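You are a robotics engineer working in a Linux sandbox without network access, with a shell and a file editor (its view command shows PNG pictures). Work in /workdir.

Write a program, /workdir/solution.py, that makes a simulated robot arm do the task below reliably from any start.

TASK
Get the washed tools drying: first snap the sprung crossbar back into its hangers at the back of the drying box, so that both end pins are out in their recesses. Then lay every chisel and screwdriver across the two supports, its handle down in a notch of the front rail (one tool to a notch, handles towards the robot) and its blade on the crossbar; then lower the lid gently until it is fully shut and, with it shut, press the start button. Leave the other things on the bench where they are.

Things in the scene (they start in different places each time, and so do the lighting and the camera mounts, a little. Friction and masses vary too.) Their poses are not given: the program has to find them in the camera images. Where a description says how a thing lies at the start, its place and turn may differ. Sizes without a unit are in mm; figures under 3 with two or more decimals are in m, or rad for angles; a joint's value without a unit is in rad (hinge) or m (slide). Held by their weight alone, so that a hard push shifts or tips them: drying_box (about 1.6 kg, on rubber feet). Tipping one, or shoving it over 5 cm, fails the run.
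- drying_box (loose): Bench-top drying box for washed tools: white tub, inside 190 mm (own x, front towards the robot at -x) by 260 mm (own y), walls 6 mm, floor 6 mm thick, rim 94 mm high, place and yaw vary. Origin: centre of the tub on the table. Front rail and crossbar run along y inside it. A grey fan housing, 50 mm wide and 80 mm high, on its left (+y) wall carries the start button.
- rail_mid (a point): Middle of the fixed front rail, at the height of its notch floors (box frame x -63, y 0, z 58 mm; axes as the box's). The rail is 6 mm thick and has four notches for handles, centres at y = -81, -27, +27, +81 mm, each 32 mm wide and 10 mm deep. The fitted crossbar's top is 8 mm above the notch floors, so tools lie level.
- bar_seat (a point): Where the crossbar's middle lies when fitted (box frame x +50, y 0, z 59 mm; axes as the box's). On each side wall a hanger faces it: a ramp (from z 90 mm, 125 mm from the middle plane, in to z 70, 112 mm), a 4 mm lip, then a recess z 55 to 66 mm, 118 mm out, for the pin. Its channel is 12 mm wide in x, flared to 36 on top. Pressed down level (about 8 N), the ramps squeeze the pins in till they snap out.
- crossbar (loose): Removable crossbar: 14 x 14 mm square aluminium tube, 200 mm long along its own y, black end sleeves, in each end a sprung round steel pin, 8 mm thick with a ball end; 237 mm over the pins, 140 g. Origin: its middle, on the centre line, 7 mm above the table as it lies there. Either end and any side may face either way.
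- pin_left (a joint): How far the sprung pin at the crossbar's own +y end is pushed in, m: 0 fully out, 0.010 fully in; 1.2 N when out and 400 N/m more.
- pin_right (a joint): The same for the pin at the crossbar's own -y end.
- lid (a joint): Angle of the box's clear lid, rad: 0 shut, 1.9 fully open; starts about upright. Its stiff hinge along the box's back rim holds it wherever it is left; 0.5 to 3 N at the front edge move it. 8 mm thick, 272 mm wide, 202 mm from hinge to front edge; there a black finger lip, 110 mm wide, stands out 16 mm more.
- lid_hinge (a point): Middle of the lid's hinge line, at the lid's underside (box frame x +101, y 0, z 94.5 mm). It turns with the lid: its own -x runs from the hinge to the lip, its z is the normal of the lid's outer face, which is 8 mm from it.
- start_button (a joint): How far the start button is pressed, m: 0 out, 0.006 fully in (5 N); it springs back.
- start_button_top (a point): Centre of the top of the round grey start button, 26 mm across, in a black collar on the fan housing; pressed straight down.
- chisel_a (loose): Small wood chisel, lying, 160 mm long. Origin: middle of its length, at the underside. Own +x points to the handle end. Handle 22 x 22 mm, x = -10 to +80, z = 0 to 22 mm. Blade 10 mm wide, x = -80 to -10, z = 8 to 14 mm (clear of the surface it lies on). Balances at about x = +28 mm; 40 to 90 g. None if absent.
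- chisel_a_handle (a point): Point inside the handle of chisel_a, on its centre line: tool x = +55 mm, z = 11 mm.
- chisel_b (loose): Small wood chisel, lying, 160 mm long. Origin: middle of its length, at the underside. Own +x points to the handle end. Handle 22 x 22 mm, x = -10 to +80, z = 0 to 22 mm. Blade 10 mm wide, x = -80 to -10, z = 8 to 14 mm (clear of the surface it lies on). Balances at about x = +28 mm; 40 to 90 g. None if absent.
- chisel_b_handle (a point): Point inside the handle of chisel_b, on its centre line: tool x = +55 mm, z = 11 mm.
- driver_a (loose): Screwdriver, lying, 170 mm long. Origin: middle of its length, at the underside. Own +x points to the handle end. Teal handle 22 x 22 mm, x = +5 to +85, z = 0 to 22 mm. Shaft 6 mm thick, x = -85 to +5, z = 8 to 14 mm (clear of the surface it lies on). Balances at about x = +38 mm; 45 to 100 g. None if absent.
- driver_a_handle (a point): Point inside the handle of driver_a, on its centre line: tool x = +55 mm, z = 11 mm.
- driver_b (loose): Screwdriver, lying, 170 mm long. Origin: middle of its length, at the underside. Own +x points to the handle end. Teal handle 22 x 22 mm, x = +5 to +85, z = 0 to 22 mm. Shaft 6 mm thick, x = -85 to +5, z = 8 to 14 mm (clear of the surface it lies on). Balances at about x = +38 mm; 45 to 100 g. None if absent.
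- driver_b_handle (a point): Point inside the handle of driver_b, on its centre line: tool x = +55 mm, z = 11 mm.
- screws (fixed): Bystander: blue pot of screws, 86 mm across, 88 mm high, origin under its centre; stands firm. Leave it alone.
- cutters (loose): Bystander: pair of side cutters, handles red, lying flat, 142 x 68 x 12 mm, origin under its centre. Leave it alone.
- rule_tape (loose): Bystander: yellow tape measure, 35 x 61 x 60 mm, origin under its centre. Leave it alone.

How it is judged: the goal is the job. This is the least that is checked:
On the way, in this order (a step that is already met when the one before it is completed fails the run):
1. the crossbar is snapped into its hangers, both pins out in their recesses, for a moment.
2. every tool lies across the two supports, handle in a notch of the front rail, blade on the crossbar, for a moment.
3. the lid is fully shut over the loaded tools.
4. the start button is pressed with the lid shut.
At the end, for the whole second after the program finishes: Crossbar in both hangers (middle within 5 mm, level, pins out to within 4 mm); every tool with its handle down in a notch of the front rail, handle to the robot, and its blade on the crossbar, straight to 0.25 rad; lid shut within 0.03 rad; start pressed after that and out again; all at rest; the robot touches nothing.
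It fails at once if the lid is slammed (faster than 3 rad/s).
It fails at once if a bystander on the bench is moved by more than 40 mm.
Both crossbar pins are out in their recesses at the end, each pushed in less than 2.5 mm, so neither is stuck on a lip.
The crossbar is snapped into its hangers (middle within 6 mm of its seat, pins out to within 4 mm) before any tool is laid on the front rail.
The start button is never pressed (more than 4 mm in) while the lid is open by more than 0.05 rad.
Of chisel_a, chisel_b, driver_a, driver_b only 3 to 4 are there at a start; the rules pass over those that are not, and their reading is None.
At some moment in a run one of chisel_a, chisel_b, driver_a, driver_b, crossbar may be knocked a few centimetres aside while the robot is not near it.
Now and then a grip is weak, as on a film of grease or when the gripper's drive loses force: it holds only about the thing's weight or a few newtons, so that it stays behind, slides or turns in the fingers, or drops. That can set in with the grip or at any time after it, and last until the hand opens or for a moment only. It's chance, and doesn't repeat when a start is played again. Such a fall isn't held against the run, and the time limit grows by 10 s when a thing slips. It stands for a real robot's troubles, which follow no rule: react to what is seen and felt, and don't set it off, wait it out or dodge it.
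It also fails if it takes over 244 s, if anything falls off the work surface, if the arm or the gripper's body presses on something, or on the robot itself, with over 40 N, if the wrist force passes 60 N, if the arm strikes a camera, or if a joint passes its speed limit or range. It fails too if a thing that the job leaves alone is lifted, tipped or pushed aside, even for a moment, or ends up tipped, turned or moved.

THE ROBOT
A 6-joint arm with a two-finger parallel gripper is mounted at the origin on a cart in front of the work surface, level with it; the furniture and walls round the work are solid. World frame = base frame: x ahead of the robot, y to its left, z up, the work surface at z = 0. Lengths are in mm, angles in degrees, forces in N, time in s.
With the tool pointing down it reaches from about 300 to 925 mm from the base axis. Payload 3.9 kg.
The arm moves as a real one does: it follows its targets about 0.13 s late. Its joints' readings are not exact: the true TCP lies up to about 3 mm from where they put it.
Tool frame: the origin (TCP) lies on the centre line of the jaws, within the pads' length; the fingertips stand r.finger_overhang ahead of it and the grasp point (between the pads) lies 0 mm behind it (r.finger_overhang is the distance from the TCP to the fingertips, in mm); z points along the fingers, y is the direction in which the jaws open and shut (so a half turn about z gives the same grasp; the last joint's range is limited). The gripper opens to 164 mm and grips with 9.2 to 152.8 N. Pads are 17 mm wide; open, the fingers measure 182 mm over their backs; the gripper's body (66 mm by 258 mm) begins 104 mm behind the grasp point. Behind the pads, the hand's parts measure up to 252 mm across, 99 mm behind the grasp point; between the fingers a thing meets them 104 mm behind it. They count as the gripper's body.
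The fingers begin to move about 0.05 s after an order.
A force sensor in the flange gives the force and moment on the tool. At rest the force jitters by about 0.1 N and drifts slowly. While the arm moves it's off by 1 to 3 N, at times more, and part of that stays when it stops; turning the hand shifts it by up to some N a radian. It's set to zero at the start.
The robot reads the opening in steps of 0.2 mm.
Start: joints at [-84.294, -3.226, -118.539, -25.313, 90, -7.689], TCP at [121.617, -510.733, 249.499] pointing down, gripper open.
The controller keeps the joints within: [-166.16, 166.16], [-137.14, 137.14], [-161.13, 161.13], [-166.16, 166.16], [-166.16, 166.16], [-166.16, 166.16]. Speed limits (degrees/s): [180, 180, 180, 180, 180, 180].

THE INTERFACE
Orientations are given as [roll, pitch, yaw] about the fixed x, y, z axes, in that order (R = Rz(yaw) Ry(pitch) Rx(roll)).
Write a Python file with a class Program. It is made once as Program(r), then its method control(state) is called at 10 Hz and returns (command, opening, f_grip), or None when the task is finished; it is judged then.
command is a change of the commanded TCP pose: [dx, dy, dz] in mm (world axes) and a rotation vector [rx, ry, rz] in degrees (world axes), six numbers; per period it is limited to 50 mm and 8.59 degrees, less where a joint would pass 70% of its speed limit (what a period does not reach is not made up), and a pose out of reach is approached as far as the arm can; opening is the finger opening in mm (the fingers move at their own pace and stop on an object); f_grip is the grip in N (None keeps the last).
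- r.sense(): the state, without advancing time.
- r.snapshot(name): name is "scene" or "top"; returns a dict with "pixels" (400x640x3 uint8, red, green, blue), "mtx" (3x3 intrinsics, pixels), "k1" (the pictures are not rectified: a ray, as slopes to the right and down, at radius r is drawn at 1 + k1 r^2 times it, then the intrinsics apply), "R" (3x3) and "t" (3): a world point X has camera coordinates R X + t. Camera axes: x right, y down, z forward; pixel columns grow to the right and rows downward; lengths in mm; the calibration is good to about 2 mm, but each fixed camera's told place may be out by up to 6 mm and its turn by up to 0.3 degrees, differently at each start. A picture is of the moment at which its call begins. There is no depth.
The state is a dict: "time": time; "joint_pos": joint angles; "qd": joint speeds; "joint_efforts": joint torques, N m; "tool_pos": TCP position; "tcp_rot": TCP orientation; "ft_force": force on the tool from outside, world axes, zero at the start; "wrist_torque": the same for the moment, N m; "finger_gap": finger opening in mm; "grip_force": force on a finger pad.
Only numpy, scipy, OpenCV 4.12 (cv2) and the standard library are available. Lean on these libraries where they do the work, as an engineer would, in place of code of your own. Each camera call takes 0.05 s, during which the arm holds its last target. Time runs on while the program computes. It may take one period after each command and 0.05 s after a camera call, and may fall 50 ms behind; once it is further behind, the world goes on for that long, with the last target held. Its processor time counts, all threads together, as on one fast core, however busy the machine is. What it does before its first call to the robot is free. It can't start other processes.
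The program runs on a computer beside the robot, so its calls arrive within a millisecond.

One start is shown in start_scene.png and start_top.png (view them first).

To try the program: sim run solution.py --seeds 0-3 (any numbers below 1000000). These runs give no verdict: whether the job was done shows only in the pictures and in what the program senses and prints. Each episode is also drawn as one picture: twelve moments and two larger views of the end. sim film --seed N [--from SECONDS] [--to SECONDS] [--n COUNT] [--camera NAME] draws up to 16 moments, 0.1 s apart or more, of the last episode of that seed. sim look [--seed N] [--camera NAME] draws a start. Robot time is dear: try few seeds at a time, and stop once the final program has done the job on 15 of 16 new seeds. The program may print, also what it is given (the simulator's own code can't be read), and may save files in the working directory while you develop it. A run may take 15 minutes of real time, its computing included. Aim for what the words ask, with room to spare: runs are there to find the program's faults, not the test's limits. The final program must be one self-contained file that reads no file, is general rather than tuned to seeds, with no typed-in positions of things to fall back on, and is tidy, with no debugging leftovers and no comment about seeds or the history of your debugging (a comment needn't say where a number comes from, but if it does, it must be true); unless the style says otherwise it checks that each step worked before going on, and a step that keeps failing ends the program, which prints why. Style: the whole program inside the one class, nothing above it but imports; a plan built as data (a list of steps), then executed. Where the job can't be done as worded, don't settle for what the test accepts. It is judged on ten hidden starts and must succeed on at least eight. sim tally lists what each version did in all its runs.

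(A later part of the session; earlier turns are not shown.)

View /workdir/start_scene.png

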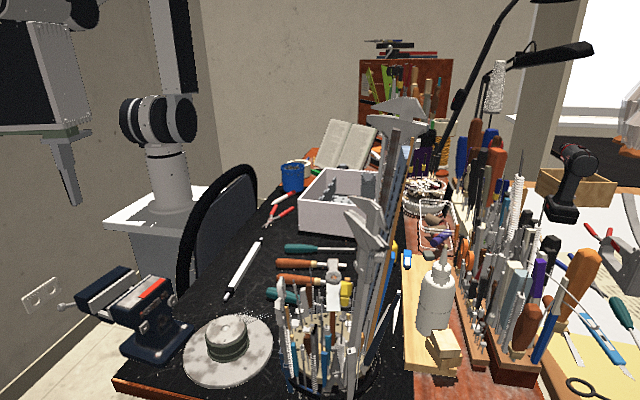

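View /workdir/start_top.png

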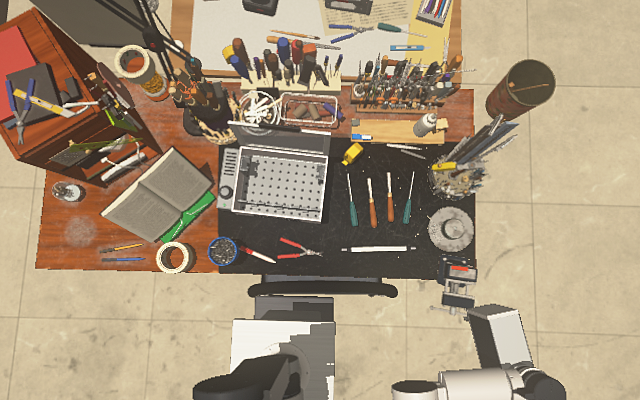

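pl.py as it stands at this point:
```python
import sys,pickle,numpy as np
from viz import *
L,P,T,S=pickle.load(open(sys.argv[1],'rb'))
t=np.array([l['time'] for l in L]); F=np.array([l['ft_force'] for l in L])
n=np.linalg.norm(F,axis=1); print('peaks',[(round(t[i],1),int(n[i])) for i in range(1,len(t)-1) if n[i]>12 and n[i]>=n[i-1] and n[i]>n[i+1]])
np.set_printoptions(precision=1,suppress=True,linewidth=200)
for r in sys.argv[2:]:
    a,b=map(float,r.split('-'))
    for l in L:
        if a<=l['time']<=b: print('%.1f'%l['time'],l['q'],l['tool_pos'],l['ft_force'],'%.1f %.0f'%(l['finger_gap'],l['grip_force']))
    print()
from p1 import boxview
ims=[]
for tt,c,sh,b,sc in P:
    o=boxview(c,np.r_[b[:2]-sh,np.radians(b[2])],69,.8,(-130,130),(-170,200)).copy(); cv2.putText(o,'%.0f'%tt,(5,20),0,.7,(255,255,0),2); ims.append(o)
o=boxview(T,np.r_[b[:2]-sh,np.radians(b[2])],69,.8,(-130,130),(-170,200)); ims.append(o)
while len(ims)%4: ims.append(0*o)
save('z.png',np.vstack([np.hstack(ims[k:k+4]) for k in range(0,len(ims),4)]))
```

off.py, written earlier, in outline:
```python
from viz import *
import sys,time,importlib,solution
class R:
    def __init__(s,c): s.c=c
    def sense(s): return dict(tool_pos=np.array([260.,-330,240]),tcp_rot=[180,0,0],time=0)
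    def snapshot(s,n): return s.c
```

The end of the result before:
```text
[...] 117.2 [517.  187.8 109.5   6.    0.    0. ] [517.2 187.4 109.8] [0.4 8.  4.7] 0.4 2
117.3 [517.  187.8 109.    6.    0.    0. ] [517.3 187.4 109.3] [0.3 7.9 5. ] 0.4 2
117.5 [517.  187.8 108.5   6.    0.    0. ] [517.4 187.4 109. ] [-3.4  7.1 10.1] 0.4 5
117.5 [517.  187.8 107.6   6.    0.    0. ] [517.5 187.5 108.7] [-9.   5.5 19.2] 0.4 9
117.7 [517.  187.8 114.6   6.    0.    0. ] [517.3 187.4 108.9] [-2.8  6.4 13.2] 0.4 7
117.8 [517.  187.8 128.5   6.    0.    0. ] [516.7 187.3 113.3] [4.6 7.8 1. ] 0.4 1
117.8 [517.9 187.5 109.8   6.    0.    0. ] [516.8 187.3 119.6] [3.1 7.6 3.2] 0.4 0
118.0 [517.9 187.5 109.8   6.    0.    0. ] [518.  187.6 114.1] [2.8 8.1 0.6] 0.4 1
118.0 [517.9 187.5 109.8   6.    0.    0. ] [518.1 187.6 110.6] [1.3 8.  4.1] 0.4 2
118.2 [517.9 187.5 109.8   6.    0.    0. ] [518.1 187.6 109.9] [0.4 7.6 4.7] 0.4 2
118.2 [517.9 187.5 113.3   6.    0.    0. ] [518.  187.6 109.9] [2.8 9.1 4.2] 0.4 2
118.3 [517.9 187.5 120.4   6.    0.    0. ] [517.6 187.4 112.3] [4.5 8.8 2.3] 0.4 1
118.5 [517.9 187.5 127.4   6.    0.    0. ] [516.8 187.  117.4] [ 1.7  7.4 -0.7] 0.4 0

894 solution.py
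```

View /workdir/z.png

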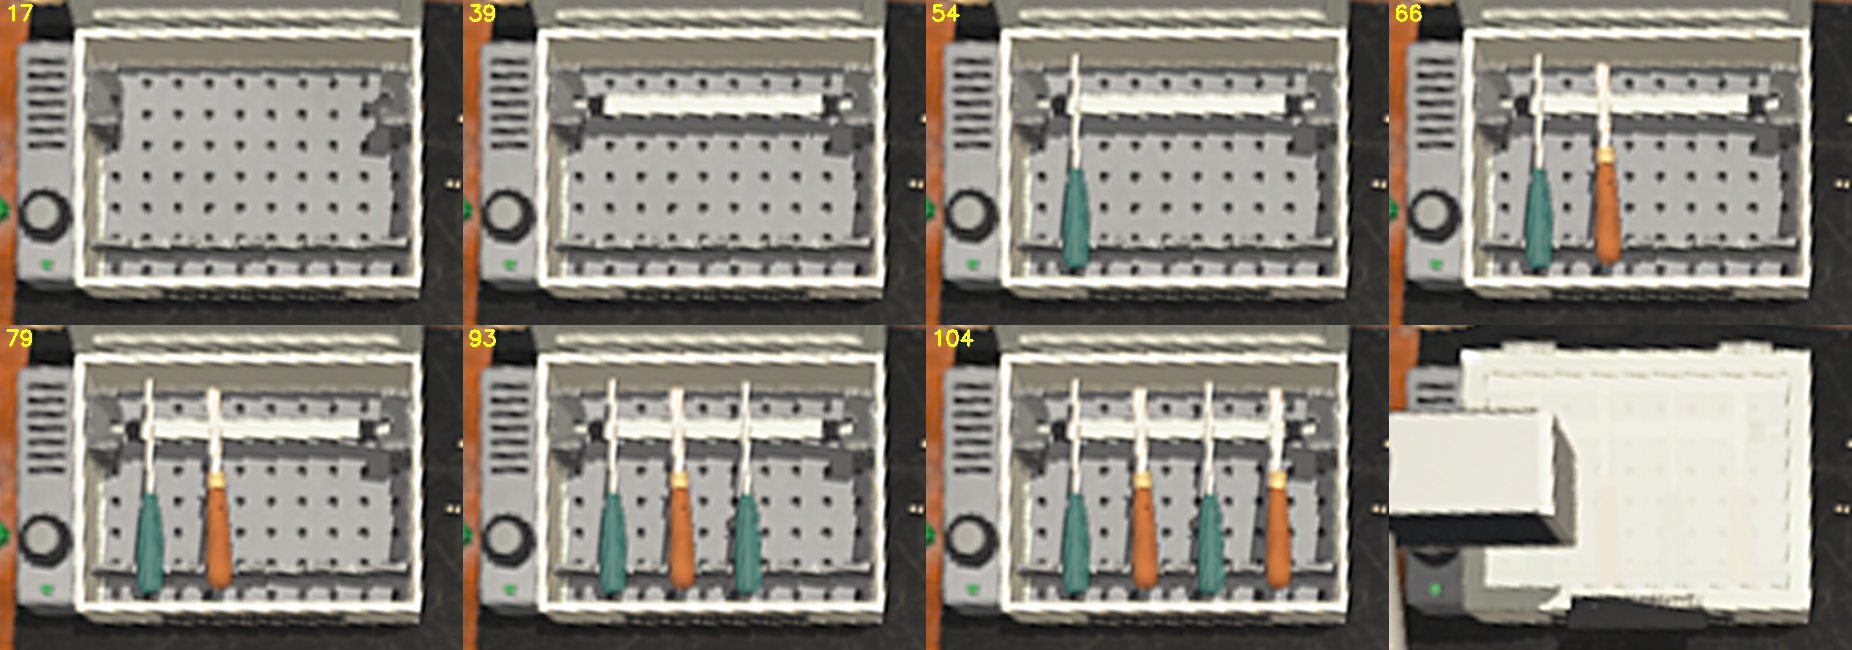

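```bash
cd /workdir; python3 pl.py logs/24665367.pkl 111.5-113.5 5.8-6.5 10.8-11.4 70.5-73; python3 - <<'E'
from off import *
for n in [*range(12),*range(100,160)]:
    p=solution.Program(R(load(n)['top'])); p.take_picture(); p.box=p.find_box(); s=p
    angles = np.arange(0, 360, 15); spots = np.c_[np.arange(-80, 80, 0.5), np.full(320, 161)]
    g=np.log(s.image.mean(2)+10)
    disc, ring = [s.sample(g, s.from_frame(s.box, spots[:, None] + s.turn([radius, 0], angles)), z) for radius,z in ((8,103), (17,94))]
    sc=disc.mean(1)-ring.mean(1)-.5*disc.std(1); b=sc.argmax(); print(n,spots[b,0],sc[b].round(2),sc[np.abs(spots[:,0]+44)>15].max().round(2),end=' | ')
E
```

```text
peaks [(np.float64(6.2), 13), (np.float64(11.1), 18), (np.float64(35.8), 17), (np.float64(72.5), 12), (np.float64(113.0), 38), (np.float64(117.6), 21), (np.float64(122.4), 22), (np.float64(127.2), 22)]
111.5 [508.4  25.  120.4   6.    0.    0. ] [508.6  24.5 122.4] [ 2.2  7.6 -0. ] 0.4 0
111.7 [508.4  25.  120.4   6.    0.    0. ] [508.5  24.4 120.7] [1.4 7.1 0.3] 0.4 0
111.8 [508.4  25.  120.4   6.    0.    0. ] [508.5  24.5 120.3] [0.9 7.6 0.9] 0.4 0
111.8 [508.4  25.  119.9   6.    0.    0. ] [508.5  24.4 120.1] [1.  7.5 1. ] 0.4 0
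112.0 [508.4  25.  119.4   6.    0.    0. ] [508.5  24.5 119.7] [1.2 7.5 1.6] 0.4 0
112.0 [508.4  25.  118.9   6.    0.    0. ] [508.5  24.5 119.2] [1.2 7.6 1.4] 0.4 0
112.2 [508.4  25.  118.4   6.    0.    0. ] [508.5  24.4 118.7] [0.9 7.2 1. ] 0.4 0
112.2 [508.4  25.  117.9   6.    0.    0. ] [508.5  24.4 118.1] [1.2 7.2 1.3] 0.4 0
112.3 [508.4  25.  117.4   6.    0.    0. ] [508.5  24.5 117.6] [1.1 7.3 1.1] 0.4 0
112.5 [508.4  25.  116.9   6.    0.    0. ] [508.5  24.4 117.1] [0.8 7.3 1. ] 0.4 0
112.5 [508.4  25.  116.4   6.    0.    0. ] [508.6  24.4 116.7] [1.1 7.4 1. ] 0.4 0
112.7 [508.4  25.  115.9   6.    0.    0. ] [508.5  24.5 116.2] [1.4 7.3 1. ] 0.4 0
112.8 [508.4  25.  115.4   6.    0.    0. ] [508.5  24.5 115.7] [1.1 7.3 1.4] 0.4 0
112.8 [508.4  25.  114.9   6.    0.    0. ] [508.6  24.4 115.4] [-8.   7.5 13.7] 0.4 7
113.0 [508.4  25.  114.    6.    0.    0. ] [508.7  24.4 115.2] [-17.9   8.2  26.7] 0.4 13
113.0 [508.4  25.  117.    6.    0.    0. ] [508.7  24.4 115.1] [-21.5   8.6  30.9] 0.4 15
113.2 [508.4  25.  123.    6.    0.    0. ] [508.   24.5 116.1] [ 1.5  7.9 -1.2] 0.4 0
113.2 [508.4  25.  129.    6.    0.    0. ] [507.4  24.5 120.1] [ 2.2  7.5 -1. ] 0.4 0
113.3 [508.4  25.  135.    6.    0.    0. ] [508.   24.5 126.5] [ 1.4  7.3 -0.7] 0.4 0
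113.5 [508.4  25.  138.    6.    0.    0. ] [508.4  24.5 132.5] [ 1.8  7.3 -0.2] 0.4 0

5.8 [518.  -93.8  93.    6.1   0.    0. ] [517.9 -93.   93.6] [1.7 7.4 0.2] 0.4 0
5.9 [518.2 -94.8  93.    6.1   0.    0. ] [518.1 -94.   93.6] [1.1 8.  0.2] 0.4 0
6.0 [518.3 -95.8  93.    6.1   0.    0. ] [518.2 -95.   93.6] [1.4 7.6 0.2] 0.4 0
6.1 [518.4 -96.8  93.    6.1   0.    0. ] [518.2 -95.7  93.5] [ 0.3 11.1  1.3] 0.4 2
6.2 [518.2 -95.2  93.    6.1   0.    0. ] [518.3 -95.8  93.5] [-2.1 13.   4.4] 0.4 3
6.3 [517.6 -89.4  93.    6.1   0.    0. ] [518.4 -95.4  93.5] [ 0.7  6.9 -0.2] 0.4 0
6.4 [516.3 -77.7  93.    6.1   0.    0. ] [518.  -90.8  93.5] [2.2 6.3 0. ] 0.4 0

10.8 [490.1 -58.5 106.5   6.1   0.    0. ] [490.2 -59.  107.7] [2.  7.4 0.4] 0.4 0
10.9 [490.1 -58.5 106.    6.1   0.    0. ] [490.1 -59.  107.2] [2.  7.5 0.5] 0.4 0
11.0 [490.1 -58.5 105.5   6.1   0.    0. ] [490.2 -59.  106.9] [-4.7  8.4 10.1] 0.4 5
11.1 [490.1 -58.5 107.4   6.1   0.    0. ] [490.3 -59.  106.8] [-7.8  9.3 14.4] 0.4 7
11.2 [490.1 -58.5 109.6   6.1   0.    0. ] [489.5 -58.8 107.2] [ 1.5  7.6 -0.9] 0.4 0
11.3 [490.1 -58.5 117.7   6.1   0.    0. ] [489.  -58.7 110.5] [ 1.4  8.  -1.2] 0.4 0

70.6 [ 448.  -336.6   19.1 -185.2    0.    34. ] [ 448.  -337.1   25.9] [-9.5  3.4 -3.2] 34.1 0
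70.7 [ 448.  -336.6   17.4 -185.2    0.    34. ] [ 448.  -337.    22.6] [-9.9  3.1 -3.5] 34.1 0
70.8 [ 448.  -336.6   17.4 -185.2    0.    34. ] [ 448.  -337.    20.6] [-9.5  3.1 -3.4] 30.8 0
70.9 [ 448.  -336.6   17.4 -185.2    0.    34. ] [ 448.  -337.1   20.1] [-9.5  3.2 -2.5] 20.8 55
71.0 [ 448.  -336.6   17.4 -185.2    0.    34. ] [ 448.  -337.2   20.1] [-10.1   3.3  -1.5] 20.6 55
71.1 [ 448.  -336.6   23.4 -185.2    0.    34. ] [ 448.1 -337.3   20.6] [-9.7  2.7 -5.1] 20.6 55
71.2 [ 448.  -336.6   35.5 -185.2    0.    34. ] [ 448.1 -337.4   25.5] [-9.9  2.1 -6.1] 20.6 55
71.3 [ 448.  -336.6   47.5 -185.2    0.    34. ] [ 448.2 -337.5   35.5] [-10.4   2.6  -4.9] 20.6 55
71.4 [ 448.  -336.6   59.6 -185.2    0.    34. ] [ 448.3 -337.7   47.3] [-10.    2.5  -4.5] 20.6 55
71.5 [ 448.  -336.6   71.7 -185.2    0.    34. ] [ 448.3 -337.7   59.3] [-9.5  2.9 -4.5] 20.6 55
71.6 [ 448.  -336.6   83.7 -185.2    0.    34. ] [ 448.3 -337.7   71.4] [-9.1  2.9 -4.7] 20.6 55
71.7 [ 448.  -336.6   95.8 -185.2    0.    34. ] [ 448.3 -337.8   83.5] [-9.2  2.9 -4.1] 20.6 55
71.8 [ 448.  -336.6  107.8 -185.2    0.    34. ] [ 448.3 -337.7   95.6] [-9.6  2.7 -4.2] 20.6 55
71.9 [ 448.  -336.6  119.9 -185.2    0.    34. ] [ 448.3 -337.8  107.6] [-9.7  3.6 -4.1] 20.6 55
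72.0 [ 448.  -336.6  132.  -185.2    0.    34. ] [ 448.3 -337.6  119.7] [-9.5  2.9 -4.6] 20.6 55
72.1 [ 448.  -336.6  138.  -185.2    0.    34. ] [ 447.9 -337.1  130.5] [-9.8  2.9 -3.5] 20.6 55
72.2 [ 449.1 -330.4  138.  -183.9    0.    34. ] [ 447.9 -336.2  137.5] [-10.7   2.5  -3. ] 20.6 55
72.3 [ 451.1 -318.1  138.  -181.4    0.    34. ] [ 449.1 -331.5  140.1] [-10.5   2.1  -4. ] 20.6 55
72.4 [ 454.1 -299.5  138.  -177.6    0.    34. ] [ 451.  -320.2  140.3] [-10.3   0.9  -4.6] 20.6 55
72.5 [ 458.2 -274.7  138.  -172.6    0.    34. ] [ 453.8 -303.1  140.3] [-11.6   0.8  -4. ] 20.6 55
72.6 [ 461.3 -256.2  138.  -168.8    0.    34. ] [ 457.5 -281.5  140.3] [-10.5   2.7  -4.3] 20.6 55
72.7 [ 463.3 -243.8  138.  -166.3    0.    34. ] [ 460.6 -262.5  140.4] [-8.8  1.8 -5. ] 20.6 55
72.8 [ 464.3 -237.6  138.  -165.     0.    34. ] [ 462.8 -248.9  140.5] [-9.   1.7 -3.9] 20.6 55
72.9 [ 464.3 -237.6  134.6 -165.     0.    34. ] [ 464.  -241.3  140.1] [-8.5  1.2 -3.6] 20.6 55
73.0 [ 464.3 -237.6  127.7 -165.     0.    34. ] [ 464.3 -238.9  137.4] [-8.8  0.6 -2.8] 20.6 55

0 -45.5 0.91 0.22 | 1 -45.5 0.9 0.2 | 2 -45.0 1.18 0.2 | 3 -45.0 0.79 0.19 | 4 -45.0 0.95 0.24 | 5 -44.5 0.93 0.22 | 6 -44.5 0.87 0.24 | 7 -45.0 0.84 0.2 | 8 -45.5 0.98 0.2 | 9 -45.0 0.92 0.17 | 10 -44.5 1.02 0.21 | 11 -45.5 1.06 0.22 | 100 -45.0 0.58 0.2 | 101 -46.5 0.84 0.25 | 102 -45.5 0.69 0.18 | 103 -45.5 0.86 0.2 | 104 -45.5 0.74 0.18 | 105 -44.5 0.85 0.28 | 106 -44.5 1.21 0.28 | 107 -44.5 1.07 0.3 | 108 -45.5 0.91 0.22 | 109 -45.0 0.77 0.17 | 110 -45.5 1.25 0.28 | 111 -44.0 1.13 0.2 | 112 -45.5 1.01 0.22 | 113 -44.0 0.82 0.2 | 114 -45.5 0.93 0.2 | 115 -45.0 0.88 0.22 | 116 -45.5 0.86 0.22 | 117 -44.0 1.22 0.24 | 118 -45.0 0.98 0.23 | 119 -45.5 0.64 0.28 | 120 -46.0 0.86 0.17 | 121 -45.0 0.81 0.19 | 122 -45.5 0.77 0.19 | 123 -45.0 1.3 0.24 | 124 -46.5 0.89 0.25 | 125 -45.5 0.77 0.21 | 126 -44.5 0.98 0.2 | 127 -44.5 1.0 0.19 | 128 -44.5 1.15 0.35 | 129 -45.0 1.08 0.26 | 130 -45.5 0.92 0.39 | 131 -45.5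 0.96 0.17 | 132 -44.5 0.91 0.24 | 133 -44.5 0.8 0.27 | 134 -44.5 1.15 0.24 | 135 -44.0 0.98 0.17 | 136 -45.5 1.02 0.21 | 137 -45.5 0.75 0.21 | 138 -45.5 0.83 0.15 | 139 -44.5 0.99 0.2 | 140 -45.5 1.04 0.18 | 141 -45.5 0.81 0.18 | 142 -45.5 0.93 0.2 | 143 -45.0 0.79 0.2 | 144 -44.5 0.8 0.27 | 145 -45.0 1.0 0.23 | 146 -44.0 0.7 0.17 | 147 -45.0 1.05 0.28 | 148 -44.5 1.06 0.25 | 149 -45.5 1.04 0.21 | 150 -28.5 0.22 0.22 | 151 -43.5 0.71 0.11 | 152 -45.0 1.02 0.21 | 153 -44.5 0.94 0.21 | 154 -43.0 1.1 0.22 | 155 -43.5 1.04 0.26 | 156 -44.0 1.12 0.24 | 157 -44.5 0.94 0.2 | 158 -45.5 0.82 0.17 | 159 -46.0 0.9 0.19 |
```

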